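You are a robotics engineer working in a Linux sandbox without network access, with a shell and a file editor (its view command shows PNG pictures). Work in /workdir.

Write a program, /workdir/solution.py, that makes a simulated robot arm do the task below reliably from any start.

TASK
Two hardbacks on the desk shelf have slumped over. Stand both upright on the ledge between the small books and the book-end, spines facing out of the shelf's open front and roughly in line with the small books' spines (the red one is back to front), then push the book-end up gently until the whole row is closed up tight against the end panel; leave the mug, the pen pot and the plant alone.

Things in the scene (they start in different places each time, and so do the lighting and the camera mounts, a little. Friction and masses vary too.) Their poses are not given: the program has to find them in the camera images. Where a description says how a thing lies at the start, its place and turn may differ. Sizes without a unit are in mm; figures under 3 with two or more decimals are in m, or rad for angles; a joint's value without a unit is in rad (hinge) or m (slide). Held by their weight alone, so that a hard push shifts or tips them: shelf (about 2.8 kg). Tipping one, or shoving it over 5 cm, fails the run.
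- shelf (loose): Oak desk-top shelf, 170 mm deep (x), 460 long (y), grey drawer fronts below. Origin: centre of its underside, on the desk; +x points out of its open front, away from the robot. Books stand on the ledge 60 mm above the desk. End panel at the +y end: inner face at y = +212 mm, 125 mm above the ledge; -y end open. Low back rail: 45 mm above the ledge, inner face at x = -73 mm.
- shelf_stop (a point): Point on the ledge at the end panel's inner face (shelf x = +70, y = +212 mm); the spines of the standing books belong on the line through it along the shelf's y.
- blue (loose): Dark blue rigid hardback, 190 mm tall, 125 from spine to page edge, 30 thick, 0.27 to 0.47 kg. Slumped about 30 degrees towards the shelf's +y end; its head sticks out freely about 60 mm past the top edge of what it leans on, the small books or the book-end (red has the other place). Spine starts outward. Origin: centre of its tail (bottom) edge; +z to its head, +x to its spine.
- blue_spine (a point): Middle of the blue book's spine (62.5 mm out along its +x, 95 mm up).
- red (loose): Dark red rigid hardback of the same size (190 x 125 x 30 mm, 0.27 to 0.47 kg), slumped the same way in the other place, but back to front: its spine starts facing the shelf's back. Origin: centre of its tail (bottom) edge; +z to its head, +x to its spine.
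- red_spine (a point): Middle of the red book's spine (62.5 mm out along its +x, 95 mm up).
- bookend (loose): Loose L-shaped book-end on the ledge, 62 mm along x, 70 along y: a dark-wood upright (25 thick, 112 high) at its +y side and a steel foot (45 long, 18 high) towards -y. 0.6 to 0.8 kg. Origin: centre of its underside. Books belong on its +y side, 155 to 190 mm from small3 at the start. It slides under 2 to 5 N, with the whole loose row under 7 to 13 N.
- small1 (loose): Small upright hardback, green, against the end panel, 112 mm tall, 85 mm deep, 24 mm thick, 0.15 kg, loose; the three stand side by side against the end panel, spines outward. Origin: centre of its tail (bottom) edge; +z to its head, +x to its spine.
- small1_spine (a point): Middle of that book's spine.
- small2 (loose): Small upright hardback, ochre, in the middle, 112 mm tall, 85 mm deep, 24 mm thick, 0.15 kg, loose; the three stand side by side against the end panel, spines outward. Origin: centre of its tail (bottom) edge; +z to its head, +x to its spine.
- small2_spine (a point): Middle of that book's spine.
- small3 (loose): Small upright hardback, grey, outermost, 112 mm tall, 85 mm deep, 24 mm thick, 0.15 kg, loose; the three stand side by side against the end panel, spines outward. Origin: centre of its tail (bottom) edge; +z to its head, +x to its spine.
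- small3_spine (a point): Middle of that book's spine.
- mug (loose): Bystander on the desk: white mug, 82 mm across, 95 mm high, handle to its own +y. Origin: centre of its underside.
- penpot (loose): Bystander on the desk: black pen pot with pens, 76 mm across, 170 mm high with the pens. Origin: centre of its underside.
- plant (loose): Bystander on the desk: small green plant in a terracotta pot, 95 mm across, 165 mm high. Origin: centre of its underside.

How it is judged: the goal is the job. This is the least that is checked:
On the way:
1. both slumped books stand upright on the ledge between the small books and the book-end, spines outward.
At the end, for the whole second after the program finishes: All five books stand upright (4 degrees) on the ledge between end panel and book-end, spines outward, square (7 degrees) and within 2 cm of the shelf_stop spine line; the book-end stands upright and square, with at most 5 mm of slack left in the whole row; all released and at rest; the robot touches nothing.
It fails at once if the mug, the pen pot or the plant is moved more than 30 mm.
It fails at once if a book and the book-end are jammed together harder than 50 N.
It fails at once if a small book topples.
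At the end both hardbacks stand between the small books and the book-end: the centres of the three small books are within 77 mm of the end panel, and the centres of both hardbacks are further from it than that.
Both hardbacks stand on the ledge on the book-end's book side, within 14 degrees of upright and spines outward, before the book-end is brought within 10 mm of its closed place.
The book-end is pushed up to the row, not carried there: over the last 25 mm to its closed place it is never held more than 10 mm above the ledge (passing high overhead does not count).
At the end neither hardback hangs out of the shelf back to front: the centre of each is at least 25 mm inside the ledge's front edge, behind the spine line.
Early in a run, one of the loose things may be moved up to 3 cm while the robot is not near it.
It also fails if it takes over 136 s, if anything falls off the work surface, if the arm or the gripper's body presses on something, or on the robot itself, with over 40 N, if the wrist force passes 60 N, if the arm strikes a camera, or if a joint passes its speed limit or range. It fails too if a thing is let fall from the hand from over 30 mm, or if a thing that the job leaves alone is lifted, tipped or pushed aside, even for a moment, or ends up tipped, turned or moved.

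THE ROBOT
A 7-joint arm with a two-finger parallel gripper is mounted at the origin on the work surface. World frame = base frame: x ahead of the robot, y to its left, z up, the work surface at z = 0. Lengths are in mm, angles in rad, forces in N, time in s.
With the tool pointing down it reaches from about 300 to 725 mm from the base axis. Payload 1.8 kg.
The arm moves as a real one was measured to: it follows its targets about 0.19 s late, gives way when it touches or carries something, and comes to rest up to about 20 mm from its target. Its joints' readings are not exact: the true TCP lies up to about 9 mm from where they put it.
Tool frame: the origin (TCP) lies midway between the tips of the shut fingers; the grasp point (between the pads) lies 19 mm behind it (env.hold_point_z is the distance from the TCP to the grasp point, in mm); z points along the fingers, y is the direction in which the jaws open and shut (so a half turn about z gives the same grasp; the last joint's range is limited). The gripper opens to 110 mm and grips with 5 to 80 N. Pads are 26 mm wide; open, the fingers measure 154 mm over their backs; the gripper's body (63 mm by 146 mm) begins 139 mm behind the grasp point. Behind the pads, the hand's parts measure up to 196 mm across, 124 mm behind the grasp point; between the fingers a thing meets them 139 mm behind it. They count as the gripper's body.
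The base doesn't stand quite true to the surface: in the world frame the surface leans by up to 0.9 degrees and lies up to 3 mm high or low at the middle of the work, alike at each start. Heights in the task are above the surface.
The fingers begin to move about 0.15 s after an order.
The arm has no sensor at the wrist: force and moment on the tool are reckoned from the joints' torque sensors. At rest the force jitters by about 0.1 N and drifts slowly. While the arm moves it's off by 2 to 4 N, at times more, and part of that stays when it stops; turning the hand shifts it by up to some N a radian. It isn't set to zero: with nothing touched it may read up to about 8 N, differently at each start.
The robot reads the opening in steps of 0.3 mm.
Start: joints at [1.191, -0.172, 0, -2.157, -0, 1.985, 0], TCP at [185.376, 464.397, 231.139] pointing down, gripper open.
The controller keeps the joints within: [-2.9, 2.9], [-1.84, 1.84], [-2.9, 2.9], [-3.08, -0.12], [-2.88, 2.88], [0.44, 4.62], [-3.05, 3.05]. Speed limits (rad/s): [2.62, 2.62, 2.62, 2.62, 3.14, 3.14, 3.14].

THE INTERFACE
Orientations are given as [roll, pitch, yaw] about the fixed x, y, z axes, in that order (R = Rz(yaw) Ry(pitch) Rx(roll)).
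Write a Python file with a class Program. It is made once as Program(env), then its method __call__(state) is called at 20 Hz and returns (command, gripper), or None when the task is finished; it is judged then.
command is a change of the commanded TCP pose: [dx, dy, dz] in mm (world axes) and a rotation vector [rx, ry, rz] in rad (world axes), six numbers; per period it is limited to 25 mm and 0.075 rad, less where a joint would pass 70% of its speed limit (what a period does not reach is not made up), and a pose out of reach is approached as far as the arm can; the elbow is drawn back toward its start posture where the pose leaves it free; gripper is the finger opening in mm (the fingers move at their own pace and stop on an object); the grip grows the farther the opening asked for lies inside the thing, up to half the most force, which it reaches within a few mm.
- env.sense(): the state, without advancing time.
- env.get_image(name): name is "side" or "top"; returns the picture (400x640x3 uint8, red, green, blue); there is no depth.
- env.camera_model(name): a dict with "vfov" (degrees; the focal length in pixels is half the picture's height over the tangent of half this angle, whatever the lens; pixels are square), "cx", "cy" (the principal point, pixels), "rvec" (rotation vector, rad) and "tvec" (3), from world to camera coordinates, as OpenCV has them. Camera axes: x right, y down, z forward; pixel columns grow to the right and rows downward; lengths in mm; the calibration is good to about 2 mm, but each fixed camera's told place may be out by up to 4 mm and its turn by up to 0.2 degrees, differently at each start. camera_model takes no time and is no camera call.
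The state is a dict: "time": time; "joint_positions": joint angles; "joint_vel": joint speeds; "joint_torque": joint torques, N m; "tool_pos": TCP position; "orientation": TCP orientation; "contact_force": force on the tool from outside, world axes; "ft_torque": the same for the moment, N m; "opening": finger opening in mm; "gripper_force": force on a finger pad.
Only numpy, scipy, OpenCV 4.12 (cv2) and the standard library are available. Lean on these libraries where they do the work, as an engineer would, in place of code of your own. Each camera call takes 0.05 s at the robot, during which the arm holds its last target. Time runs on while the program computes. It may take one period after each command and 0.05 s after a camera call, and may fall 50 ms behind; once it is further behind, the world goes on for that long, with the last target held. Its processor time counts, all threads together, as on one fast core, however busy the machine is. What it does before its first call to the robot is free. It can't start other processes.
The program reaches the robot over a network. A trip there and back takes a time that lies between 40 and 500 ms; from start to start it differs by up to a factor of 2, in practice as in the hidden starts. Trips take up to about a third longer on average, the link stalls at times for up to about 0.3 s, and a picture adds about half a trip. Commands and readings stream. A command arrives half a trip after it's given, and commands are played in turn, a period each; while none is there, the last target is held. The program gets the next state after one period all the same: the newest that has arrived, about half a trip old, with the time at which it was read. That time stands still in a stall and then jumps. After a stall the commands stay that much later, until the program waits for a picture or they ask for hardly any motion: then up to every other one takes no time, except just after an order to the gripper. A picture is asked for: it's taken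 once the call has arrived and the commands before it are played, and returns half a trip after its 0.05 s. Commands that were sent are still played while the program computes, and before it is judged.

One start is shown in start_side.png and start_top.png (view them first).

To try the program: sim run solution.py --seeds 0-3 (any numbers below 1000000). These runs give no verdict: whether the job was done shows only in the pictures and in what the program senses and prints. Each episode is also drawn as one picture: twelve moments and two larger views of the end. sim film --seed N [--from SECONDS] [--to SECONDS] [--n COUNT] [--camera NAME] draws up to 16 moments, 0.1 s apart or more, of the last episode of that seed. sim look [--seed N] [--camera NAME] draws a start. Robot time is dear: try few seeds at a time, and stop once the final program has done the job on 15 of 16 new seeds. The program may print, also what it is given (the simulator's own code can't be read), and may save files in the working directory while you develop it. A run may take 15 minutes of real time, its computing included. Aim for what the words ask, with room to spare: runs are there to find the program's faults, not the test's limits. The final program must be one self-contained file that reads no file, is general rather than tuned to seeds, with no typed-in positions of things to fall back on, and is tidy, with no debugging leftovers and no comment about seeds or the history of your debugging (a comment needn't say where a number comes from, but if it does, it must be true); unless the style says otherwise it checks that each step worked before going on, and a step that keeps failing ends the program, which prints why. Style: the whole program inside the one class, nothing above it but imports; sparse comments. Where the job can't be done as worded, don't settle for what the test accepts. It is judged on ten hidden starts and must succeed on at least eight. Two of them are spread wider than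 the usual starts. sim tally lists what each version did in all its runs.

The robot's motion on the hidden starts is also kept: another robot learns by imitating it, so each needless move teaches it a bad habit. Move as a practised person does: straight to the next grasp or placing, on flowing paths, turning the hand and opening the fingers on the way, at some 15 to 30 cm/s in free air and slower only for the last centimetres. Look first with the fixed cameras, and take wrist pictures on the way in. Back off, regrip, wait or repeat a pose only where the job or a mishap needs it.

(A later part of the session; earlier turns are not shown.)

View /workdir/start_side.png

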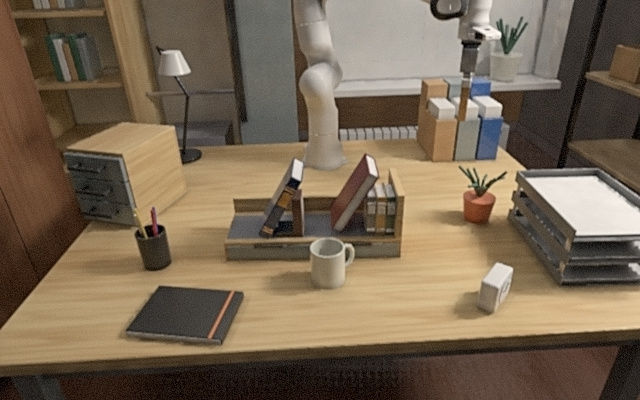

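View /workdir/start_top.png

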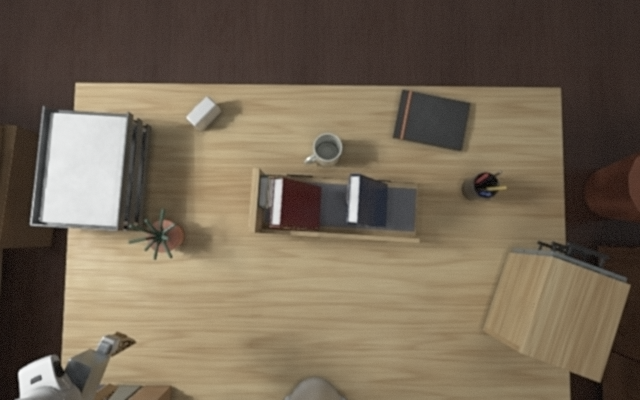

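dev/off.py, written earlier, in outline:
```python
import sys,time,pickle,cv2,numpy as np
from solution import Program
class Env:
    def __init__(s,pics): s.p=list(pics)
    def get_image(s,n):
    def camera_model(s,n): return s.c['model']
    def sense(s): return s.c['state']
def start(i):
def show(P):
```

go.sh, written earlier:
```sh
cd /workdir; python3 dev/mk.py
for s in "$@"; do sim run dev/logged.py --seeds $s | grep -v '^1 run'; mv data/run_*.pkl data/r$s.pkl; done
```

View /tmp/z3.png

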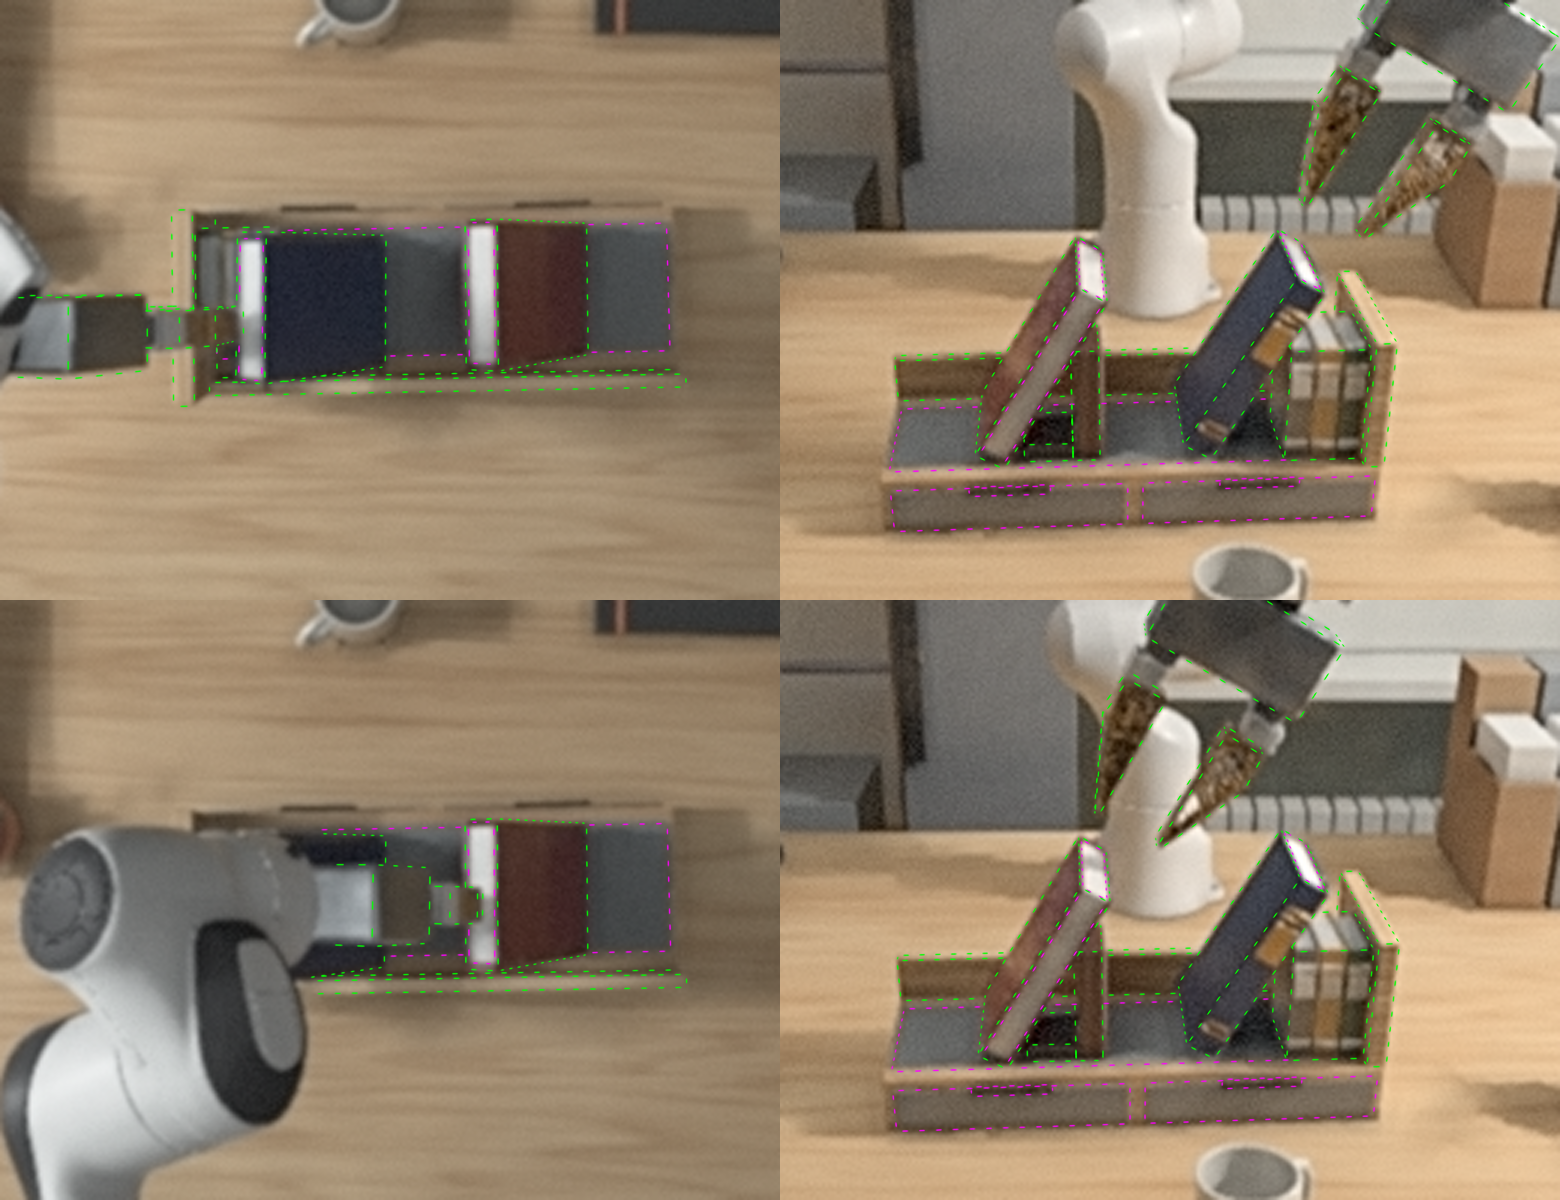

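```bash
cd /workdir; bash dev/go.sh 3
cat > dev/tr.py <<'E'
import sys; sys.path.insert(0,'/workdir/dev')
from off import *
from scipy.spatial.transform import Rotation as Ro
log,looks=pickle.load(open(f'/workdir/data/r{sys.argv[1]}.pkl','rb')); P=Program(None); n=int(sys.argv[2]); pat=sys.argv[3] if len(sys.argv)>3 else ''
import re
print('delay',log[0]['delay'])
for i,l in enumerate(log):
    if i%n or not re.search(pat,l['ph']): continue
    P.x=l['x']; s=P.state=l['s']; R,p=P.pose('shelf',P.x); g=(l['goal'][:3]-p)@R-[0,0,60]
    e=np.degrees(Ro.from_matrix(P.pose('hand',P.x,dict(hand_R=Ro.from_euler('xyz',s['orientation']).as_matrix(),hand_p=0))[0]@P.attitude(l['goal']).T).as_rotvec()@R)
    print('%5.2f'%s['time'],l['ph'][:14].ljust(14),'g',g,'m',P.tool(),'e',e,'sag',l['sag'][:3]@R,'F',s['contact_force']@R,'%.1f %.0f q7 %.2f'%(s['opening'],s['gripper_force'],s['joint_positions'][6]))
E
python3 dev/tr.py 3 3
```

```text
seed 3: ran (40.04 s, 0.55 s of it while the program computed)
  peaks (forces smoothed over 0.04 s; joint_speed as a share of its limit): {'wrist_N': 16.2, 'joint_speed': 0.55}
  printed:
    t1.2 cpu0.35 sh [461.5 -35.3   2.3] sm [ 26.5 176. ] N [-0.8 60.7 -1.  29.8] F [   7.3 -131.9   -0.6   30.3] E [ 26.9 -65.7  -0.4] H [0. 0. 0. 0. 0. 0.]
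    near 1 [0. 0. 0.]
    t5.1 cpu0.20 sh [461.5 -35.3   2.4] sm [ 26.5 176. ] N [-1.9 60.6 -1.3 30. ] F [   6.8 -131.8   -0.8   30.3] E [ 26.9 -66.   -0.8] H [-6.1  6.  -1.4  0.   0.1  0. ]
    far -1 [180.   0.   0.]
    t16.4 cpu0.27 sh [461.8 -35.8   2.3] sm [ 26.5 176. ] N [ 10.8 113.2   0.4   0.1] F [   6.2 -131.1   -0.7   30.3] E [ 26.8 -65.1  -1.1] H [-3.5  6.6 -1.6  0.1  0.   0. ]
    t28.8 cpu0.11 sh [459.4 -35.7   2.1] sm [ 26.5 176. ] N [ 14.4 113.8   0.9  -0.3] F [-4.6 56.   0.3 -0.1] E [ 29.3 -61.   -0.7] H [-3.6  7.  -0.6  0.2  0.   0. ]
    t38.5 cpu0.11 sh [459.7 -36.2   1.9] sm [ 26.5 176. ] N [ 13.8 125.2   1.1  -0.2] F [-2.9 95.7  1.2 -0.4] E [34.1 45.   0.2] H [-3.6  5.  -2.1  0.3  0.   0.1]
seed 3 drawn, picture: /workdir/pics/film_24_3.png
delay 0.736818
 1.16 approach/trave g [-255.7  508.   175.1] m [-255.8  508.2  175. ] e [-0.1  0.1  0. ] sag [0. 0. 0.] F [1.8 0.3 1. ] 110.4 0 q7 -0.00
 1.56 approach/trave g [-250.9  502.1  180.3] m [-255.8  508.2  175. ] e [0.4 0.1 1.3] sag [-0.  0.  0.] F [1.7 0.5 1.2] 110.4 0 q7 -0.00
 1.70 approach/trave g [-235.4  482.7  196.8] m [-255.8  508.2  175. ] e [2.2 0.2 5.3] sag [-0.  0.  0.] F [1.7 0.4 1.2] 110.4 0 q7 -0.00
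 1.86 approach/trave g [-215.1  457.2  217. ] m [-255.8  508.2  175. ] e [ 4.6  0.4 10.6] sag [-0.  0.  0.] F [1.6 0.3 1.2] 110.4 0 q7 0.00
 2.00 approach/trave g [-192.9  429.5  228.3] m [-255.8  508.2  175. ] e [ 7.1  1.  16.3] sag [-0.  0. -0.] F [1.7 0.3 1.3] 110.4 0 q7 0.00
 2.13 approach/trave g [-168.8  399.5  230. ] m [-254.7  507.6  175. ] e [ 9.8  1.9 22.3] sag [ 0.   0.  -0.1] F [0.8 0.5 0.5] 107.6 0 q7 0.00
 2.31 approach/trave g [-144.4  369.1  229.8] m [-245.2  494.   181.1] e [11.2  3.5 25.4] sag [ 0.1 -0.1 -0.4] F [ 0.1  0.5 -1.2] 94.2 0 q7 0.03
 2.46 approach/trave g [-120.   338.7  229.6] m [-224.8  470.9  199.4] e [12.   4.9 26.9] sag [ 0.1 -0.1 -0.6] F [ 1.8  0.3 -0.8] 75.4 0 q7 0.07
 2.58 approach/trave g [-95.6 308.2 229.4] m [-204.8  448.1  215.9] e [13.1  6.1 28.5] sag [ 0.2 -0.1 -0.8] F [1.7 0.5 0.5] 63.5 0 q7 0.12
 2.75 approach/trave g [-71.2 277.8 229.2] m [-178.2  415.4  226.1] e [13.3  7.2 28. ] sag [ 0.3 -0.2 -1. ] F [ 2.1 -0.3  0.2] 58.4 0 q7 0.18
 2.91 approach/trave g [-46.8 247.4 229. ] m [-155.9  384.   226.7] e [13.5  8.4 27.8] sag [ 0.4 -0.2 -1.1] F [ 1.6 -0.8 -0.4] 58.1 0 q7 0.24
 3.04 approach/trave g [-22.6 217.2 228.7] m [-135.9  356.7  226.1] e [13.9  9.7 28.2] sag [ 0.4 -0.2 -1.2] F [ 1.9 -0.4  0.2] 58.1 0 q7 0.29
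 3.20 approach/trave g [ -4.3 191.6 223.7] m [-110.8  325.   225.4] e [13.2 10.2 26.2] sag [ 0.4 -0.3 -1.2] F [ 3.3 -1.4  0.3] 58.1 0 q7 0.36
 3.31 approach/trave g [  1.  178.4 212.6] m [-96.9 308.3 224.7] e [12.4  9.9 24.1] sag [ 0.4 -0.3 -1.3] F [ 1.1 -0.9  0.3] 58.1 0 q7 0.39
 3.46 approach/trave g [  1.1 175.2 207.3] m [-76.6 282.8 224.8] e [ 9.9  8.  18.8] sag [ 0.4 -0.4 -1.4] F [ 1.3 -0.5  0.3] 58.1 0 q7 0.45
 5.08 grasp/travel   g [  1.2 175.  206.9] m [-10.8 182.1 206.4] e [ 0.1  1.4 -0.3] sag [-0.1 -0.3 -1.4] F [ 1.2 -1.   1. ] 58.1 0 q7 0.66
 5.33 grasp/travel   g [  1.1 173.3 203.8] m [-10.8 182.1 206.4] e [ 0.1  1.4 -0.3] sag [-1.4 -0.1 -1.2] F [ 1.3 -0.7  1. ] 58.1 0 q7 0.66
 5.49 grasp/travel   g [  0.8 167.9 193.8] m [-10.8 182.1 206.4] e [ 0.2  1.4 -0.1] sag [-2.3 -0.  -1.1] F [ 1.2 -0.8  0.9] 58.1 0 q7 0.66
 5.65 grasp/travel   g [  0.5 161.3 181.8] m [-10.8 182.1 206.4] e [ 0.3  1.4 -0. ] sag [-3.  0. -1.] F [ 1.3 -0.8  1. ] 58.1 0 q7 0.66
 5.80 grasp/travel   g [  0.3 155.2 171.1] m [-10.5 181.9 206.5] e [ 0.3  1.4 -0. ] sag [-3.5 -0.  -0.9] F [ 1.2 -0.7  0.8] 58.1 0 q7 0.66
 5.92 grasp/travel   g [  0.2 149.2 160.8] m [ -8.5 180.2 206.7] e [ 0.2  1.2 -0.1] sag [-3.8 -0.1 -0.9] F [ 0.8 -0.4  0.3] 58.1 0 q7 0.66
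 6.08 grasp/travel   g [  0.  143.5 150.9] m [ -4.5 175.4 203.1] e [ 0.2  0.8 -0.2] sag [-3.9 -0.1 -1. ] F [1.8 0.3 0.8] 58.1 0 q7 0.66
 6.22 grasp/travel   g [ -0.1 140.2 145.2] m [ -2.1 169.1 194. ] e [ 0.2  0.7 -0.2] sag [-3.9 -0.1 -1. ] F [ 1.5 -0.6  1.2] 58.1 0 q7 0.66
 6.38 grasp/travel   g [ -0.1 139.7 144.3] m [ -0.9 161.  180.7] e [ 0.   0.7 -0.3] sag [-3.9 -0.  -1.1] F [ 2.1 -0.4  0.1] 58.1 0 q7 0.67
 6.53 grasp/work_jaw g [ -0.1 139.7 144.3] m [ -0.4 154.6 168.9] e [-0.1  0.6 -0.3] sag [-3.9 -0.  -1.1] F [ 1.7 -0.5  1. ] 58.1 0 q7 0.67
 6.68 grasp/work_jaw g [ -0.1 139.7 144.3] m [  0.1 148.5 157.8] e [-0.1  0.5 -0.2] sag [-3.9 -0.  -1.1] F [ 1.5 -0.4  1.4] 58.1 0 q7 0.67
 6.76 grasp/work_jaw g [ -0.1 139.7 144.3] m [  0.1 145.7 153.1] e [-0.1  0.5 -0.2] sag [-3.9 -0.  -1.1] F [ 2.1 -0.6  1. ] 58.1 0 q7 0.67
 6.98 grasp/work_jaw g [ -0.1 139.7 144.3] m [ -0.5 140.6 144.4] e [-0.2  0.6 -0.2] sag [-3.9 -0.  -1.1] F [ 1.2 -0.9  0.3] 58.1 0 q7 0.68
 7.13 grasp/work_jaw g [ -0.1 139.7 144.3] m [ -0.4 140.6 143.7] e [-0.2  0.5 -0.2] sag [-3.9 -0.  -1.1] F [ 1.1 -1.3  0.6] 38.0 0 q7 0.68
 7.29 carry/travel   g [ -0.1 139.6 145.9] m [  0.1 139.4 144.3] e [-0.4  0.4 -0.2] sag [-3.8 -0.1 -1. ] F [ 0.2 -1.8  1.8] 28.6 40 q7 0.68
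 7.44 carry/travel   g [ -0.  139.4 154.4] m [  0.1 139.4 144.3] e [-0.6  0.3 -0.2] sag [-3.8 -0.1 -1. ] F [ 0.5 -1.6  1.7] 28.6 40 q7 0.68
 7.53 carry/travel   g [  0.7 137.1 164.1] m [  0.1 139.4 144.3] e [-3.3  0.4 -0.3] sag [-3.8 -0.2 -1. ] F [ 0.6 -1.7  1.5] 28.6 40 q7 0.68
 7.72 carry/travel   g [  2.1 132.2 168.8] m [  0.1 139.4 144.3] e [-9.   0.5 -0.5] sag [-3.8 -0.2 -1. ] F [ 0.5 -1.7  1.4] 28.6 40 q7 0.68
 7.88 carry/travel   g [  3.7 126.8 172.2] m [  0.1 139.4 144.3] e [-15.5   0.6  -0.8] sag [-3.8 -0.2 -1. ] F [ 0.8 -1.7  1.4] 28.6 40 q7 0.68
 8.03 carry/travel   g [  5.3 121.3 175.5] m [  0.1 139.3 144.6] e [-21.9   0.7  -1.1] sag [-3.8 -0.2 -1. ] F [ 0.7 -2.1 -1. ] 28.6 40 q7 0.68
 8.19 carry/travel   g [  6.8 116.5 177.9] m [  1.8 138.4 147.7] e [-27.2   0.4  -1.5] sag [-3.6 -0.4 -1.3] F [ 1.2 -1.6 -5.2] 28.3 40 q7 0.68
 8.34 carry/travel   g [  7.4 115.1 175.7] m [  5.4 139.5 153.6] e [-26.6   0.2  -1.6] sag [-3.1 -0.4 -2.2] F [ 1.4 -0.3 -4.3] 28.3 40 q7 0.64
 8.47 carry/travel   g [  7.5 116.1 170.3] m [  8.9 136.1 159.1] e [-22.2   0.3  -1.4] sag [-2.6 -0.1 -3. ] F [ 1.5  0.  -4.4] 28.3 40 q7 0.56
 8.62 carry/travel   g [  7.5 116.8 165.5] m [ 11.  125.3 165.4] e [-15.8   0.4  -1.3] sag [-2.1 -0.1 -3.3] F [ 2.2 -0.4 -4.3] 28.3 40 q7 0.46
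 8.79 carry/travel   g [  7.5 117.  162.1] m [ 10.2 113.8 170.3] e [-8.4  0.6 -0.9] sag [-1.8 -0.6 -3.6] F [ 1.8 -1.  -3.7] 28.3 40 q7 0.32
 8.89 carry/travel   g [  7.5 117.  159.4] m [  9.2 109.  171.6] e [-5.   0.6 -0.7] sag [-1.6 -1.3 -3.9] F [ 1.9 -1.7 -3.9] 28.3 40 q7 0.25
 9.07 carry/travel   g [  7.5 117.  158.1] m [  7.6 105.6 169.7] e [-2.   0.5 -0.4] sag [-1.7 -2.7 -4.5] F [ 2.1 -1.3 -3.9] 28.3 40 q7 0.20
 9.21 carry/travel   g [  7.5 117.  158. ] m [  6.1 108.7 164.4] e [-1.5  0.6 -0.1] sag [-2.2 -3.8 -5.6] F [ 1.2 -1.3 -4. ] 28.3 40 q7 0.19
 9.38 stand_up/set_d g [  7.5 117.  156.5] m [  3.7 113.1 158.9] e [-1.3  0.6  0.2] sag [-2.9 -4.1 -5.6] F [ 1.  -0.7 -4.7] 28.3 40 q7 0.19
 9.52 stand_up/set_d g [  7.5 117.  155. ] m [  3.8 114.2 157.2] e [-1.3  0.5  0.2] sag [-3.6 -4.  -5.6] F [ 1.3 -1.  -2.2] 28.3 40 q7 0.19
 9.68 stand_up/set_d g [  7.5 117.  153.5] m [  3.8 114.1 157.1] e [-1.3  0.4  0.2] sag [-4.  -4.  -5.6] F [ 1.2 -1.2 -1.6] 28.3 40 q7 0.18
 9.82 stand_up/set_d g [  7.5 117.  152. ] m [  3.8 114.3 157.1] e [-1.2  0.4  0.2] sag [-4.3 -3.9 -5.6] F [ 1.2 -1.5 -1.7] 28.3 40 q7 0.18
 9.95 stand_up/set_d g [  7.5 117.  150.5] m [  3.8 114.4 157.1] e [-1.2  0.3  0.3] sag [-4.6 -4.  -5.6] F [ 1.2 -1.8 -1.1] 28.3 40 q7 0.18
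10.06 stand_up/set_d g [  7.5 117.1 149. ] m [  4.  114.4 157. ] e [-1.1  0.3  0.3] sag [-4.7 -4.2 -5.6] F [ 1.  -1.7 -0.7] 28.3 40 q7 0.18
10.27 stand_up/set_d g [  7.5 117.1 147.5] m [  4.6 114.1 156.8] e [-0.9  0.2  0.3] sag [-4.9 -4.6 -5.6] F [ 0.9 -2.3  0.3] 28.3 40 q7 0.17
10.38 stand_up/set_d g [  7.5 117.1 146. ] m [  4.9 113.9 156.7] e [-0.8  0.1  0.3] sag [-4.9 -5.1 -5.6] F [ 0.8 -2.4  0.6] 28.3 40 q7 0.17
10.55 set_down/work_ g [  7.5 117.1 145. ] m [  5.3 113.6 156.5] e [-0.7  0.1  0.3] sag [-5.  -5.4 -5.6] F [ 0.4 -2.2  1.5] 28.3 40 q7 0.16
10.74 set_down/work_ g [  7.5 117.1 145. ] m [  5.5 113.4 156.4] e [-0.6  0.   0.2] sag [-5.  -5.4 -5.6] F [ 0.2 -2.4  2.8] 28.3 40 q7 0.16
10.90 set_down/work_ g [  7.5 117.1 145. ] m [  5.5 113.3 156.3] e [-0.5  0.   0.2] sag [-5.  -5.4 -5.6] F [-0.4 -2.7  3.9] 28.3 40 q7 0.15
11.05 set_down/work_ g [  7.5 117.1 145. ] m [  5.5 113.3 156.3] e [-0.5 -0.   0.2] sag [-5.  -5.4 -5.6] F [-0.8 -2.7  5.2] 28.3 40 q7 0.15
11.16 set_down/work_ g [  7.5 117.1 145. ] m [  5.5 113.3 156.3] e [-0.5 -0.   0.2] sag [-5.  -5.4 -5.6] F [-1.  -2.8  5.7] 28.3 40 q7 0.15
11.33 approach/trave g [  7.5 117.1 145.1] m [  7.7 116.5 154.6] e [-0.  -0.5  0.1] sag [-5.  -5.3 -4.9] F [ 1.6 -0.8 -0.7] 38.6 0 q7 0.15
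11.49 approach/trave g [  7.5 117.  150.4] m [  7.8 118.6 151.8] e [ 0.1 -0.7  0.1] sag [-4.9 -5.  -3.5] F [ 1.  -1.  -0.7] 39.8 0 q7 0.15
11.63 approach/trave g [  7.5 116.9 167.6] m [  7.8 118.5 151.5] e [ 0.1 -0.7  0.1] sag [-4.8 -4.7 -2.5] F [ 0.9 -1.1 -0.4] 40.1 0 q7 0.15
11.76 approach/trave g [  7.5 116.8 189.9] m [  7.7 118.3 151.5] e [ 0.1 -0.7 -0. ] sag [-4.8 -4.6 -1.8] F [ 1.  -1.1 -0.8] 40.1 0 q7 0.15
11.93 approach/trave g [  7.5 114.9 207.3] m [  7.7 118.3 151.5] e [ 0.6 -0.7 -2.6] sag [-4.8 -4.5 -1.2] F [ 1.2 -1.2 -0.9] 40.1 0 q7 0.15
12.10 approach/trave g [  7.6 109.3 213.4] m [  7.7 118.4 151.6] e [  2.1  -0.8 -11.1] sag [-4.8 -4.4 -1. ] F [ 0.9 -1.2 -0.9] 40.1 0 q7 0.15
12.22 approach/trave g [  7.6 101.9 214.5] m [  8.8 118.4 152.8] e [  4.   -1.4 -22.1] sag [-4.7 -4.3 -1. ] F [ 0.1 -1.2 -1.6] 40.1 0 q7 0.15
12.36 approach/trave g [  7.7  94.5 215.5] m [ 13.2 118.6 161.4] e [  6.   -2.7 -33.2] sag [-4.1 -4.2 -1. ] F [ 1.4 -1.5 -1.4] 40.1 0 q7 0.15
12.53 approach/trave g [  7.8  87.  216.4] m [ 15.8 118.4 184.7] e [  7.8  -4.  -43.7] sag [-3.4 -4.1 -1. ] F [ 1.6 -0.5 -0.3] 40.1 0 q7 0.14
12.68 approach/trave g [  7.8  79.6 217.3] m [ 16.3 118.8 202.8] e [  9.6  -5.5 -51.1] sag [-2.8 -3.9 -1.3] F [ 1.8 -1.6  0.2] 40.4 0 q7 0.07
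12.81 approach/trave g [  7.9  72.2 218.3] m [ 15.8 117.  210.7] e [ 10.9  -6.9 -55.1] sag [-2.4 -3.6 -1.5] F [ 0.9 -0.4  1.9] 41.3 0 q7 -0.04
12.96 approach/trave g [  7.9  64.7 219.2] m [ 14.8 109.2 211.4] e [ 11.1  -8.6 -56. ] sag [-2.2 -3.4 -1.7] F [ 2.6 -0.7 -0.8] 42.3 0 q7 -0.21
13.14 approach/trave g [  8.   57.3 220.2] m [ 13.2  99.4 211.2] e [ 10.8 -10.1 -53.6] sag [-2.1 -3.2 -1.8] F [ 1.6 -0.2 -0.2] 43.8 0 q7 -0.42
13.28 approach/trave g [  8.1  49.9 221.1] m [ 12.1  93.4 211.7] e [ 10.9 -11.9 -54.6] sag [-2.  -3.1 -1.9] F [ 1.3 -1.  -0.2] 44.7 0 q7 -0.58
13.42 approach/trave g [  8.1  42.4 222. ] m [ 11.   87.  212.8] e [ 10.9 -13.8 -54.9] sag [-2. -3. -2.] F [ 1.8 -0.1 -0.4] 45.6 0 q7 -0.74
13.53 approach/trave g [  8.2  35.  223. ] m [ 10.2  81.8 213.9] e [ 11.3 -16.1 -57.5] sag [-1.9 -2.8 -2.1] F [ 2.2  0.8 -0.3] 46.5 0 q7 -0.87
13.73 approach/trave g [  8.2  27.6 223.9] m [  8.9  71.4 215.7] e [ 10.6 -17.  -52.8] sag [-1.9 -2.6 -2.2] F [ 0.8 -0.2 -0.4] 48.0 0 q7 -1.12
13.88 approach/trave g [  8.3  20.1 224.8] m [  8.4  63.8 216.6] e [ 10.6 -18.7 -52.3] sag [-1.9 -2.5 -2.2] F [1.4 0.6 0. ] 49.2 0 q7 -1.29
14.04 approach/trave g [  8.3  12.7 225.8] m [  8.1  55.9 217.2] e [ 10.4 -20.2 -51.1] sag [-1.9 -2.3 -2.3] F [ 0.8  0.9 -0.2] 50.5 0 q7 -1.48
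14.20 approach/trave g [  8.4   5.3 226.7] m [  7.9  47.8 217.9] e [ 10.2 -21.6 -49.8] sag [-1.9 -2.2 -2.4] F [ 1.4  0.9 -0.2] 51.7 0 q7 -1.67
14.35 approach/trave g [  8.4  -2.8 224. ] m [  7.7  40.  218.6] e [  9.9 -22.2 -47.4] sag [-1.9 -2.  -2.6] F [ 1.2  0.4 -0.8] 52.6 0 q7 -1.85
14.50 approach/trave g [  8.4 -11.4 213.6] m [  7.5  32.2 219.3] e [  8.8 -19.8 -40. ] sag [-2.  -1.9 -2.7] F [-0.   1.  -0.5] 53.8 0 q7 -2.03
14.60 approach/trave g [  8.3 -15.5 206.8] m [  7.5  26.9 219.9] e [  7.7 -17.1 -33.4] sag [-2.  -1.8 -2.8] F [-0.7  0.6 -0.5] 54.4 0 q7 -2.15
16.35 grasp/travel   g [  8.1 -15.4 206.1] m [  4.8  -9.2 206.2] e [ 1.   0.6 -1.4] sag [-2.5 -1.3 -2.9] F [ 0.9 -0.7 -0. ] 58.1 0 q7 -2.74
16.60 grasp/travel   g [  8.  -17.2 203.1] m [  4.8  -9.2 206.2] e [ 1.   0.6 -1.4] sag [-3.7 -0.1 -2.8] F [ 0.6 -0.6 -0.2] 58.1 0 q7 -2.74
16.77 grasp/travel   g [  7.7 -22.8 193.2] m [  4.8  -9.2 206.2] e [ 1.   0.6 -1.4] sag [-4.6  0.7 -2.8] F [ 0.7 -0.7  0. ] 58.1 0 q7 -2.74
16.93 grasp/travel   g [  7.4 -29.6 181.4] m [  4.8  -9.2 206.2] e [ 1.   0.6 -1.4] sag [-5.4  1.4 -2.7] F [ 0.8 -0.7  0. ] 58.1 0 q7 -2.74
17.02 grasp/travel   g [  7.3 -35.8 170.7] m [  4.8  -9.2 206.2] e [ 1.   0.6 -1.4] sag [-6.   2.  -2.7] F [ 0.9 -0.8 -0.1] 58.1 0 q7 -2.74
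17.18 grasp/travel   g [  7.3 -41.9 160.3] m [  5.   -9.7 206.1] e [ 1.   0.6 -1.4] sag [-6.3  2.3 -2.8] F [ 0.9 -0.3  0.4] 58.1 0 q7 -2.74
17.36 grasp/travel   g [  7.2 -47.6 150.6] m [  6.1 -13.7 201.2] e [ 0.8  0.4 -1.1] sag [-6.3  2.5 -2.9] F [0.1 0.2 1.2] 58.1 0 q7 -2.75
17.53 grasp/travel   g [  7.2 -50.9 144.9] m [  6.1 -22.7 189. ] e [ 0.6  0.3 -0.9] sag [-6.2  2.5 -3. ] F [ 0.  -0.1 -0.6] 58.1 0 q7 -2.75
17.68 grasp/travel   g [  7.2 -51.4 144. ] m [  5.6 -30.8 177.2] e [ 0.5  0.3 -0.7] sag [-6.2  2.4 -3. ] F [0.4 0.  0.3] 58.1 0 q7 -2.75
17.83 grasp/work_jaw g [  7.2 -51.4 144. ] m [  5.8 -37.8 166.5] e [ 0.4  0.2 -0.5] sag [-6.2  2.4 -3. ] F [0.8 0.2 0.3] 58.1 0 q7 -2.75
17.98 grasp/work_jaw g [  7.2 -51.4 144. ] m [  6.  -44.1 156.6] e [ 0.3  0.2 -0.3] sag [-6.2  2.4 -3. ] F [ 0.2 -0.2  0.2] 58.1 0 q7 -2.75
18.05 grasp/work_jaw g [  7.2 -51.4 144. ] m [  5.9 -46.6 152.7] e [ 0.3  0.3 -0.2] sag [-6.2  2.4 -3. ] F [-0.3 -1.2 -0.4] 58.1 0 q7 -2.75
18.27 grasp/work_jaw g [  7.2 -51.4 144. ] m [  5.4 -51.  145.5] e [ 0.2  0.3 -0.1] sag [-6.2  2.4 -3. ] F [ 1.  -1.6  0.4] 58.1 0 q7 -2.75
18.44 carry/travel   g [  7.2 -51.4 144.1] m [  5.7 -50.9 145.3] e [ 0.1  0.3 -0. ] sag [-6.3  2.5 -2.9] F [ 0.8 -3.2  0.8] 29.2 21 q7 -2.75
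18.57 carry/travel   g [  7.2 -51.4 147.6] m [  5.9 -51.8 145.8] e [-0.1  0.3  0. ] sag [-6.6  2.4 -2.6] F [ 0.6 -1.4 -0.1] 28.3 40 q7 -2.75
18.73 carry/travel   g [  7.2 -51.8 161.7] m [  5.7 -51.7 145.7] e [-0.6  0.3  0. ] sag [-6.8  2.3 -2.3] F [ 1.1 -1.2 -0.3] 28.3 40 q7 -2.75
18.88 carry/travel   g [  7.2 -53.5 190.8] m [  5.7 -51.7 145.7] e [-3.2  0.3 -0.1] sag [-7.   2.3 -2. ] F [ 0.8 -0.9 -0.3] 28.3 40 q7 -2.75
19.02 carry/travel   g [  7.2 -56.2 228.7] m [  5.7 -51.7 145.7] e [-7.4  0.3 -0.2] sag [-7.1  2.3 -1.9] F [ 0.7 -0.8 -0.4] 28.3 40 q7 -2.75
19.18 carry/travel   g [  7.2 -58.  262.1] m [  5.7 -51.9 145.9] e [-12.    0.7   0.3] sag [-7.2  2.2 -1.8] F [ 0.7 -1.2 -1.5] 28.3 40 q7 -2.75
19.33 carry/travel   g [  7.2 -57.1 279.3] m [  6.3 -52.4 146.8] e [-17.4   1.8   3.3] sag [-7.3  2.1 -1.8] F [ 0.7 -1.1 -4.1] 28.3 40 q7 -2.75
< truncated lines 112-119 >
... [-0.  -0.9 -3.7] 28.3 40 q7 -2.85
20.68 carry/travel   g [  7.3 -20.8 296. ] m [  9.8 -46.4 286.7] e [-1.  -0.8 57.8] sag [-5.7  0.9 -3.6] F [ 0.3 -0.5 -3. ] 28.3 40 q7 -2.65
20.81 carry/travel   g [  7.3 -16.3 296. ] m [ 10.4 -40.6 286.7] e [-0.9 -0.7 60. ] sag [-5.6  0.9 -3.8] F [ 0.4  0.1 -3.8] 28.3 40 q7 -2.48
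20.98 carry/travel   g [  7.4 -11.8 296. ] m [ 10.8 -34.5 287.2] e [-0.9 -0.6 58.3] sag [-5.6  0.9 -4. ] F [ 1.1  0.1 -4. ] 28.3 40 q7 -2.25
21.14 carry/travel   g [  7.4  -7.2 296. ] m [ 11.  -30.  287.9] e [-0.9 -0.6 57.6] sag [-5.5  0.9 -4.2] F [ 0.7  0.1 -2.9] 28.3 40 q7 -2.03
21.28 carry/travel   g [  7.4  -2.7 296. ] m [ 11.3 -25.9 288.5] e [-0.9 -0.6 58.3] sag [-5.4  0.9 -4.4] F [ 0.6 -0.5 -2.5] 28.3 40 q7 -1.84
21.43 carry/travel   g [  7.4   1.8 296. ] m [ 11.6 -21.4 289.1] e [-0.9 -0.6 58.3] sag [-5.3  0.9 -4.6] F [ 2.1 -0.4 -3.5] 28.3 40 q7 -1.64
21.58 carry/travel   g [  7.5   6.4 296. ] m [ 11.9 -16.9 289.7] e [-1.  -0.6 58.3] sag [-5.1  0.9 -4.7] F [ 1.2 -0.3 -3.6] 28.3 40 q7 -1.44
21.73 carry/travel   g [  7.5  12.1 293.8] m [ 12.3 -12.5 290.2] e [-1.  -0.6 57.5] sag [-5.   0.9 -4.9] F [ 2.7  0.2 -2.6] 28.3 40 q7 -1.23
21.89 carry/travel   g [  7.5  25.3 278.2] m [ 12.6  -8.  290.7] e [-1.  -0.6 51.2] sag [-4.9  0.9 -5. ] F [ 2.1 -0.5 -3.3] 28.3 40 q7 -1.02
22.03 carry/travel   g [  7.5  41.9 250.6] m [ 12.9  -3.9 291. ] e [-1.  -0.6 41.1] sag [-4.8  0.9 -5.1] F [ 2.3 -0.3 -3.6] 28.3 40 q7 -0.82
22.18 carry/travel   g [  7.5  48.6 225.5] m [ 13.1   0.1 291.2] e [-0.9 -0.6 30.2] sag [-4.6  0.8 -5.2] F [ 2.1 -1.4 -3.3] 28.3 40 q7 -0.63
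22.32 carry/travel   g [  7.5  49.5 202.9] m [ 13.4   4.5 291.4] e [-0.9 -0.6 18.7] sag [-4.5  0.8 -5.3] F [ 2.1 -0.1 -2.9] 28.3 40 q7 -0.42
22.48 carry/travel   g [  7.5  50.3 184.3] m [ 12.8  11.1 289.4] e [-0.8 -0.4  9.1] sag [-4.3  0.8 -5.5] F [ 1.6 -1.8 -2. ] 28.3 40 q7 -0.25
22.61 carry/travel   g [  7.5  51.5 174.4] m [  9.5  23.  277.6] e [-0.7  0.4  4.5] sag [-4.2  0.9 -5.8] F [ 1.7 -2.3 -2. ] 28.3 40 q7 -0.15
22.77 carry/travel   g [  7.5  52.6 168.6] m [  8.9  39.2 248.7] e [-0.7  0.8  2.6] sag [-4.1  0.9 -6.1] F [ 2.6  0.6 -3.5] 28.3 40 q7 -0.09
22.93 carry/travel   g [  7.5  53.2 164.4] m [  7.5  45.2 219.5] e [-0.8  1.1  2.2] sag [-4.1  0.7 -6.2] F [ 3.2 -0.7 -3.7] 28.3 40 q7 -0.07
23.08 carry/travel   g [  7.5  53.2 161.2] m [  6.3  45.2 196.5] e [-0.8  1.2  2. ] sag [-4.2  0.3 -6.2] F [ 2.8 -1.2 -3.8] 28.3 40 q7 -0.06
23.22 carry/travel   g [  7.5  53.2 158.8] m [  5.1  45.2 181.1] e [-0.7  1.3  1.9] sag [-4.4 -0.1 -6.3] F [ 2.9 -0.3 -4.1] 28.3 40 q7 -0.06
23.32 carry/travel   g [  7.5  53.2 158. ] m [  4.3  45.3 173.4] e [-0.7  1.3  1.8] sag [-4.8 -0.7 -6.3] F [ 3.  -1.2 -3.9] 28.3 40 q7 -0.06
23.50 stand_up/set_d g [  7.5  53.2 157.5] m [  4.   46.4 167.4] e [-0.7  1.2  1.7] sag [-5.3 -1.5 -6.4] F [ 2.7 -1.3 -4.1] 28.3 40 q7 -0.06
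23.68 stand_up/set_d g [  7.5  53.2 156. ] m [  4.2  47.6 164. ] e [-0.7  1.   1.6] sag [-5.8 -2.2 -6.4] F [ 2.3 -0.7 -3.7] 28.3 40 q7 -0.05
23.83 stand_up/set_d g [  7.5  53.2 154.5] m [  4.2  48.1 161.2] e [-0.8  0.9  1.5] sag [-6.1 -2.7 -6.4] F [ 2.  -0.5 -3. ] 28.3 40 q7 -0.05
23.99 stand_up/set_d g [  7.5  53.2 153. ] m [  4.2  48.5 159.1] e [-0.8  0.8  1.4] sag [-6.4 -3.  -6.4] F [ 1.7 -0.7 -2.8] 28.3 40 q7 -0.04
24.12 stand_up/set_d g [  7.5  53.3 151.5] m [  4.3  48.8 158.8] e [-0.8  0.8  1.2] sag [-6.7 -3.3 -6.4] F [ 1.  -0.7 -0.6] 28.3 40 q7 -0.04
24.27 stand_up/set_d g [  7.5  53.3 150. ] m [  4.6  49.  158.8] e [-0.7  0.7  1. ] sag [-6.8 -3.5 -6.4] F [ 0.7 -0.6 -1.4] 28.3 40 q7 -0.04
24.42 stand_up/set_d g [  7.5  53.3 148.5] m [  4.9  49.4 158.8] e [-0.7  0.7  0.9] sag [-6.9 -3.7 -6.4] F [ 0.1 -0.7  0.3] 28.3 40 q7 -0.04
24.58 set_down/work_ g [  7.5  53.3 148.5] m [  5.1  49.6 158.8] e [-0.7  0.6  0.7] sag [-6.9 -3.7 -6.4] F [-0.4 -0.8  1.7] 28.3 40 q7 -0.03
24.73 set_down/work_ g [  7.5  53.3 148.5] m [  5.3  49.8 158.8] e [-0.6  0.6  0.6] sag [-6.9 -3.7 -6.4] F [-0.8 -1.   2.7] 28.3 40 q7 -0.03
24.86 set_down/work_ g [  7.5  53.3 148.5] m [  5.4  49.9 158.8] e [-0.6  0.6  0.5] sag [-6.9 -3.7 -6.4] F [-1.3 -0.9  3.7] 28.3 40 q7 -0.03
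25.03 set_down/work_ g [  7.5  53.3 148.5] m [  5.6  50.  158.7] e [-0.5  0.5  0.4] sag [-6.9 -3.7 -6.4] F [-1.7 -0.7  5.2] 28.3 40 q7 -0.03
25.14 set_down/work_ g [  7.5  53.3 148.5] m [  5.8  50.1 158.7] e [-0.5  0.5  0.4] sag [-6.9 -3.7 -6.4] F [ 0.6 -0.4  0.8] 31.3 0 q7 -0.03
25.34 close_row/trav g [  7.5  53.3 149.3] m [  9.5  52.2 155.8] e [-0.3 -0.3  0.4] sag [-6.7 -3.9 -5.3] F [ 1.6 -0.5  0.2] 39.8 0 q7 -0.03
25.48 close_row/trav g [  7.5  53.2 158.4] m [  9.5  52.5 154.8] e [-0.3 -0.3  0.4] sag [-6.3 -4.  -4.1] F [ 1.7 -0.8  0.2] 40.1 0 q7 -0.03
25.64 close_row/trav g [  7.5  53.  178.4] m [  9.7  52.4 154.9] e [-0.2 -0.4  0.3] sag [-5.9 -4.1 -3.2] F [ 1.8 -0.7  0.1] 40.1 0 q7 -0.03
25.77 close_row/trav g [  8.   49.1 194.7] m [  9.8  52.4 154.9] e [-0.5 -0.4 -2.1] sag [-5.6 -4.2 -2.5] F [ 1.8 -0.7  0.3] 40.1 0 q7 -0.03
25.87 close_row/trav g [  9.8  35.6 196. ] m [  9.8  52.4 154.9] e [ -1.5  -0.2 -10.3] sag [-5.4 -4.3 -2. ] F [ 1.7 -1.   0.3] 40.1 0 q7 -0.03
26.08 close_row/trav g [ 12.2  17.5 189.7] m [  9.8  52.6 154.9] e [ -2.9   0.2 -21.5] sag [-5.2 -4.3 -1.8] F [ 1.5 -0.6 -0.2] 40.1 0 q7 -0.03
26.24 close_row/trav g [ 14.6  -0.9 183.1] m [ 13.7  52.6 160.4] e [ -4.    0.4 -32.9] sag [-4.8 -4.3 -1.8] F [ 1.  -0.5 -1.3] 40.1 0 q7 -0.02
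26.38 close_row/trav g [ 17.1 -19.2 176.6] m [ 16.7  52.2 175.5] e [ -5.    1.1 -44.2] sag [-4.  -4.4 -1.9] F [ 2.2 -1.1  0.1] 40.1 0 q7 -0.03
26.53 close_row/trav g [ 19.5 -37.6 170. ] m [ 18.3  47.5 191.5] e [ -5.6   1.9 -51.9] sag [-3.2 -4.5 -2.2] F [2.6 0.7 0.6] 40.1 0 q7 -0.10
26.65 close_row/trav g [ 21.9 -55.9 163.4] m [ 18.9  37.  195.1] e [ -6.    3.2 -57. ] sag [-2.8 -4.5 -2.4] F [2.3 0.1 0.5] 40.1 0 q7 -0.24
26.82 close_row/trav g [ 24.3 -74.2 156.6] m [ 16.5  13.8 190.5] e [ -5.9   4.9 -56.2] sag [-2.7 -4.5 -2.4] F [ 2.2 -0.9  0.3] 40.1 0 q7 -0.51
26.95 close_row/trav g [ 26.2 -87.7 142.7] m [ 13.8  -1.9 183.6] e [ -5.9   6.6 -55.6] sag [-2.8 -4.6 -2.4] F [ 2.6 -0.2  0.1] 40.1 0 q7 -0.72
27.11 close_row/trav g [ 26.8 -90.  111.8] m [ 12.5 -19.  175.2] e [ -5.    6.6 -46.5] sag [-2.9 -4.7 -2.4] F [ 2.1 -0.1 -0.4] 40.1 0 q7 -0.99
27.27 close_row/trav g [ 26.8 -87.3  76.1] m [ 14.2 -36.  168. ] e [ -3.6   5.3 -34. ] sag [-3.  -4.7 -2.5] F [ 0.4 -0.3  0.3] 40.1 0 q7 -1.27
27.43 close_row/trav g [ 26.8 -85.2  53.1] m [ 17.2 -53.5 161.4] e [ -2.1   3.4 -22.2] sag [-3.2 -4.6 -2.5] F [ 0.5  0.  -1.1] 40.1 0 q7 -1.54
27.56 close_row/trav g [ 26.8 -83.8  41.5] m [ 19.5 -68.  155.3] e [ -1.1   1.7 -13.4] sag [-3.3 -4.5 -2.6] F [ 1.4  0.1 -0.4] 40.1 0 q7 -1.75
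27.70 close_row/trav g [ 26.8 -83.2  36.5] m [ 19.1 -79.9 142.9] e [ 0.1  0.7 -6. ] sag [-3.5 -4.4 -2.7] F [ 1.2 -1.8  0.5] 40.1 0 q7 -1.93
27.89 close_row/trav g [ 26.8 -83.1  36. ] m [ 22.7 -84.7 108.6] e [ 0.7  0.3 -2.1] sag [-3.7 -4.2 -2.9] F [ 1.7 -1.6  1.6] 40.1 0 q7 -2.04
28.91 close_row/trav g [ 29.6 -82.5  35.9] m [ 26.3 -77.   38.4] e [ 0.9  0.9 -0.8] sag [-4.4 -4.2 -2.6] F [2.2 0.2 0.1] 40.1 0 q7 -2.10
29.00 close_row/trav g [ 29.5 -79.   35.3] m [ 26.3 -76.9  38.4] e [ 0.9  0.9 -0.7] sag [-4.9 -4.2 -2.3] F [2.2 0.3 0. ] 40.1 0 q7 -2.10
29.20 close_row/trav g [ 29.4 -73.3  34.5] m [ 26.3 -76.9  38.4] e [ 0.9  0.9 -0.7] sag [-5.3 -4.2 -2.1] F [2.1 0.2 0.1] 40.1 0 q7 -2.10
29.35 close_row/trav g [ 29.4 -67.2  33.6] m [ 26.4 -76.9  38.4] e [ 0.9  0.9 -0.6] sag [-5.6 -4.2 -2. ] F [2.2 0.2 0. ] 40.1 0 q7 -2.10
29.51 close_row/trav g [ 29.3 -60.2  33.1] m [ 27.4 -76.5  38.5] e [ 0.8  0.8 -0.5] sag [-5.8 -4.2 -1.8] F [2.4 0.1 0.3] 40.1 0 q7 -2.10
29.66 close_row/trav g [ 29.3 -52.2  33. ] m [ 28.8 -74.7  38. ] e [ 0.7  0.6 -0.3] sag [-5.7 -4.2 -1.3] F [2.5 0.2 0.6] 40.1 0 q7 -2.10
29.81 close_row/trav g [ 29.3 -43.9  33. ] m [ 29.8 -71.1  36.4] e [0.7 0.5 0.1] sag [-5.5 -4.2 -1. ] F [2.  0.2 0.9] 40.1 0 q7 -2.10
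29.89 close_row/trav g [ 29.3 -35.7  33. ] m [ 30.3 -68.4  35. ] e [0.6 0.4 0.4] sag [-5.3 -4.2 -1. ] F [ 2.1 -0.   1.2] 40.1 0 q7 -2.10
30.11 close_row/trav g [ 29.3 -27.4  33. ] m [ 32.  -62.7  32.1] e [0.4 0.1 0.7] sag [-5.  -4.2 -1.2] F [ 0.6 -3.7  3.3] 40.1 2 q7 -2.10
30.22 close_row/trav g [ 29.3 -19.2  33. ] m [ 32.2 -62.3  32. ] e [ 0.3 -0.1  0.6] sag [-4.5 -4.2 -1.6] F [-0.2 -5.6  3.5] 40.1 3 q7 -2.09
30.41 close_row/trav g [ 29.3 -10.9  33. ] m [ 33.7 -56.8  32.1] e [ 0.1 -0.4  0.5] sag [-4.1 -4.2 -1.8] F [ 0.8 -5.8  2.2] 40.1 3 q7 -2.08
30.48 close_row/trav g [29.3 -2.7 33. ] m [ 34.5 -52.5  32.1] e [ 0.1 -0.5  0.5] sag [-3.5 -4.2 -2. ] F [ 1.  -5.8  1.6] 40.1 2 q7 -2.08
30.67 close_row/trav g [29.3  5.6 33. ] m [ 35.9 -41.4  32.1] e [-0.  -0.7  0.4] sag [-2.8 -4.2 -2. ] F [ 1.1 -4.8  1.6] 40.1 2 q7 -2.05
30.82 close_row/trav g [29.3 13.8 33. ] m [ 36.2 -32.7  32.1] e [-0.1 -0.8  0.3] sag [-2.1 -4.2 -2. ] F [ 1.4 -4.1  2. ] 40.1 2 q7 -2.04
31.00 close_row/trav g [29.3 22.  33. ] m [ 35.9 -23.6  32.1] e [-0.1 -0.7  0.2] sag [-1.5 -4.2 -2. ] F [ 1.7 -4.1  1.9] 40.1 2 q7 -2.02
31.12 close_row/trav g [29.3 29.5 33. ] m [ 35.5 -17.5  32.1] e [-0.1 -0.7  0.1] sag [-1.  -4.2 -2.1] F [ 1.9 -4.6  1.2] 40.1 2 q7 -2.00
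31.27 close_row/trav g [29.3 34.3 33. ] m [34.9 -9.8 32.1] e [-0.1 -0.6  0.1] sag [-0.6 -4.2 -2.1] F [ 1.9 -4.7  0.9] 40.1 2 q7 -1.99
31.38 close_row/trav g [29.3 37.4 33. ] m [34.4 -3.6 32.1] e [-0.1 -0.5  0.1] sag [-0.3 -4.2 -2.2] F [ 2.1 -4.2  0.5] 40.1 2 q7 -1.98
31.57 close_row/trav g [29.3 40.2 33. ] m [33.9  6.6 32.1] e [-0.2 -0.4  0. ] sag [-0.1 -4.2 -2.3] F [ 1.9 -5.7  1.1] 40.1 3 q7 -1.96
31.73 close_row/trav g [29.3 41.8 33. ] m [33.8 12.1 32.1] e [-0.2 -0.5  0. ] sag [ 0.2 -4.2 -2.4] F [ 2.2 -6.5  1.3] 40.1 3 q7 -1.95
31.85 close_row/trav g [29.3 42.  33. ] m [33.5 16.8 32.1] e [-0.3 -0.5 -0. ] sag [ 0.5 -4.2 -2.5] F [ 1.8 -6.7  1.1] 40.1 3 q7 -1.94
32.02 job/close_row  g [29.3 43.5 33. ] m [33.1 22.5 32.1] e [-0.3 -0.5  0. ] sag [ 0.7 -4.2 -2.6] F [ 2.7 -5.4  0.6] 40.1 3 q7 -1.93
32.17 job/close_row  g [29.3 45.  33. ] m [32.8 25.6 32.1] e [-0.3 -0.4  0. ] sag [ 0.9 -4.2 -2.6] F [ 2.5 -5.6  0.4] 40.1 3 q7 -1.92
32.35 job/close_row  g [29.3 46.5 33. ] m [32.5 28.  32.1] e [-0.3 -0.4 -0. ] sag [ 1.1 -4.2 -2.7] F [ 1.9 -5.7 -0.1] 40.1 3 q7 -1.91
32.50 job/close_row  g [29.3 48.  33. ] m [32.3 29.  32.1] e [-0.3 -0.4 -0. ] sag [ 1.2 -4.2 -2.7] F [ 2.  -5.7 -0.3] 40.1 3 q7 -1.91
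32.64 job/close_row  g [29.3 49.5 33. ] m [32.3 29.4 32.1] e [-0.3 -0.4 -0. ] sag [ 1.3 -4.2 -2.7] F [ 2.  -6.1 -0. ] 40.1 3 q7 -1.91
32.80 job/close_row  g [29.3 51.  33. ] m [32.1 30.3 32.1] e [-0.3 -0.3 -0. ] sag [ 1.5 -4.2 -2.8] F [ 1.8 -6.6  0.3] 40.1 3 q7 -1.91
32.95 job/close_row  g [29.3 52.5 33. ] m [31.9 31.2 32.1] e [-0.3 -0.3  0. ] sag [ 1.7 -4.2 -2.9] F [ 2.2 -6.6  0.5] 40.1 3 q7 -1.91
33.08 job/close_row  g [29.3 54.  33. ] m [31.6 32.1 32.1] e [-0.3 -0.3  0. ] sag [ 1.8 -4.2 -3. ] F [ 2.1 -6.2  0.8] 40.1 3 q7 -1.91
33.24 job/close_row  g [29.3 55.5 33. ] m [31.2 33.3 32.1] e [-0.3 -0.3  0.1] sag [ 1.9 -4.2 -3. ] F [ 2.  -6.2  0.7] 40.1 3 q7 -1.90
33.38 job/close_row  g [29.3 57.  33. ] m [31.  34.2 32.1] e [-0.3 -0.3  0.1] sag [ 1.9 -4.2 -3.1] F [ 1.8 -7.8  0.5] 40.1 4 q7 -1.90
33.53 job/close_row  g [29.3 58.5 33. ] m [31.  34.2 32.1] e [-0.4 -0.3  0. ] sag [ 1.9 -4.2 -3.2] F [ 2.  -7.8  0.3] 40.1 4 q7 -1.90
33.67 job/close_row  g [29.3 60.  33. ] m [31.  34.3 32.1] e [-0.4 -0.3 -0. ] sag [ 2.  -4.2 -3.2] F [ 1.7 -8.5  0.3] 40.1 4 q7 -1.90
33.86 job/close_row  g [29.3 61.5 33. ] m [30.9 34.7 32.1] e [-0.4 -0.3 -0.1] sag [ 2.1 -4.2 -3.2] F [ 2.  -8.3  0.1] 40.1 4 q7 -1.90
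33.99 job/close_row  g [29.3 63.  33. ] m [30.8 36.5 32.1] e [-0.4 -0.3 -0.1] sag [ 2.2 -4.2 -3.2] F [ 1.8 -7.8  0.1] 40.1 4 q7 -1.90
34.11 job/close_row  g [29.3 64.5 33. ] m [30.7 38.3 32.1] e [-0.4 -0.2 -0. ] sag [ 2.3 -4.2 -3.3] F [ 2.1 -7.8  0.2] 40.1 4 q7 -1.89
34.30 job/close_row  g [29.3 66.  33. ] m [30.5 40.5 32.1] e [-0.4 -0.2 -0. ] sag [ 2.4 -4.2 -3.4] F [ 2.5 -7.6  0.1] 40.1 4 q7 -1.89
34.42 job/close_row  g [29.3 67.5 33. ] m [30.5 41.5 32.1] e [-0.4 -0.2  0. ] sag [ 2.5 -4.2 -3.4] F [ 2.2 -7.3  0.4] 40.1 4 q7 -1.89
34.59 job/close_row  g [29.3 69.  33. ] m [30.4 42.8 32.1] e [-0.4 -0.1  0. ] sag [ 2.5 -4.2 -3.5] F [ 2.5 -7.5 -0.3] 40.1 4 q7 -1.88
34.75 job/close_row  g [29.3 70.5 33. ] m [30.3 43.8 32.1] e [-0.4 -0.1  0. ] sag [ 2.5 -4.2 -3.6] F [ 2.5 -8.3  0.1] 40.1 4 q7 -1.88
34.90 job/close_row  g [29.3 72.  33. ] m [30.3 44.  32.1] e [-0.4 -0.1 -0. ] sag [ 2.5 -4.2 -3.7] F [ 2.4 -8.9 -0. ] 40.1 5 q7 -1.88
35.06 job/close_row  g [29.3 73.5 33. ] m [30.2 44.4 32.1] e [-0.4 -0.2 -0.1] sag [ 2.5 -4.2 -3.7] F [ 2.2 -9.9 -0.1] 40.1 5 q7 -1.88
35.18 job/close_row  g [29.3 75.  33. ] m [30.2 44.4 32.1] e [-0.4 -0.2 -0.1] sag [ 2.5 -4.2 -3.7] F [  2.4 -10.3  -0.3] 40.1 5 q7 -1.88
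35.36 job/close_row  g [29.3 76.5 33. ] m [30.2 44.5 32.1] e [-0.5 -0.2 -0.2] sag [ 2.6 -4.2 -3.7] F [  1.8 -11.1   0. ] 40.1 6 q7 -1.88
35.50 job/close_row  g [29.3 78.  33. ] m [30.2 44.7 32.1] e [-0.5 -0.3 -0.2] sag [ 2.7 -4.2 -3.7] F [  1.5 -12.1   0.2] 40.1 6 q7 -1.88
35.60 job/close_row  g [29.3 79.5 33. ] m [30.2 44.7 32.1] e [-0.5 -0.3 -0.2] sag [ 2.8 -4.2 -3.7] F [  1.6 -12.4   0.1] 40.1 6 q7 -1.88
35.80 job/close_row  g [29.3 81.  33. ] m [30.2 44.9 32.1] e [-0.5 -0.3 -0.3] sag [ 2.9 -4.2 -3.8] F [  1.5 -13.4   0.4] 40.1 7 q7 -1.88
35.90 close_row/trav g [29.3 81.9 33. ] m [30.2 44.9 32.1] e [-0.5 -0.3 -0.3] sag [ 2.9 -4.2 -3.9] F [  1.7 -13.6   0.4] 40.1 7 q7 -1.87
36.08 close_row/trav g [29.3 78.4 33.3] m [30.2 45.  32.1] e [-0.6 -0.3 -0.3] sag [ 2.9 -4.2 -4. ] F [  1.7 -14.4   0.4] 40.1 7 q7 -1.87
36.25 close_row/trav g [29.3 67.  34.3] m [30.2 45.  32.1] e [-0.7 -0.3 -0.2] sag [ 2.9 -4.2 -4.1] F [  1.3 -14.6   0.6] 40.1 7 q7 -1.87
36.38 close_row/trav g [29.3 52.1 35.5] m [30.1 45.1 32.2] e [-0.7 -0.3 -0.2] sag [ 2.8 -4.2 -4.2] F [  1.3 -15.2   0.5] 40.1 8 q7 -1.87
36.50 close_row/trav g [29.3 37.2 36.9] m [30.2 45.2 32.2] e [-0.8 -0.3 -0.2] sag [ 2.8 -4.2 -4.1] F [  1.  -15.6   0.8] 40.1 8 q7 -1.87
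36.70 close_row/trav g [29.3 24.5 42.9] m [30.2 45.1 32.2] e [-0.8 -0.3 -0.2] sag [ 3.  -4.2 -4.5] F [  1.2 -15.4   0.4] 40.1 8 q7 -1.87
36.86 close_row/trav g [29.3 16.8 59.7] m [30.1 44.5 32.2] e [-0.8 -0.3 -0.3] sag [ 3.2 -4.2 -5.2] F [ 1.8 -9.8  0.1] 40.1 5 q7 -1.87
36.94 close_row/trav g [29.3 11.4 81.4] m [30.1 44.  32.2] e [-0.8 -0.3 -0.3] sag [ 3.3 -4.2 -5.7] F [ 2.2 -5.7 -0. ] 40.1 3 q7 -1.87
37.07 close_row/trav g [ 29.3   6.  103.3] m [30.2 43.2 32.3] e [-0.7 -0.3 -0.6] sag [ 3.3 -4.2 -6.1] F [ 1.7 -1.2 -0.3] 40.1 1 q7 -1.87
37.27 close_row/trav g [ 29.3   0.8 124.4] m [28.4 38.4 32.7] e [-0.2 -0.2 -0.8] sag [ 3.3 -4.2 -6.4] F [1.9 0.8 0.7] 40.1 0 q7 -1.89
37.40 close_row/trav g [ 29.3  -2.4 137.5] m [26.7 30.3 36.5] e [ 0.1 -0.  -0.8] sag [ 3.  -4.2 -6.4] F [ 1.7  0.3 -0.2] 40.1 0 q7 -1.90
37.60 close_row/trav g [ 29.3  -3.  140. ] m [27.8 21.3 57.5] e [ 0.9 -0.  -1. ] sag [ 2.7 -4.2 -6.3] F [ 1.8 -0.7 -0.6] 40.1 0 q7 -1.91
```

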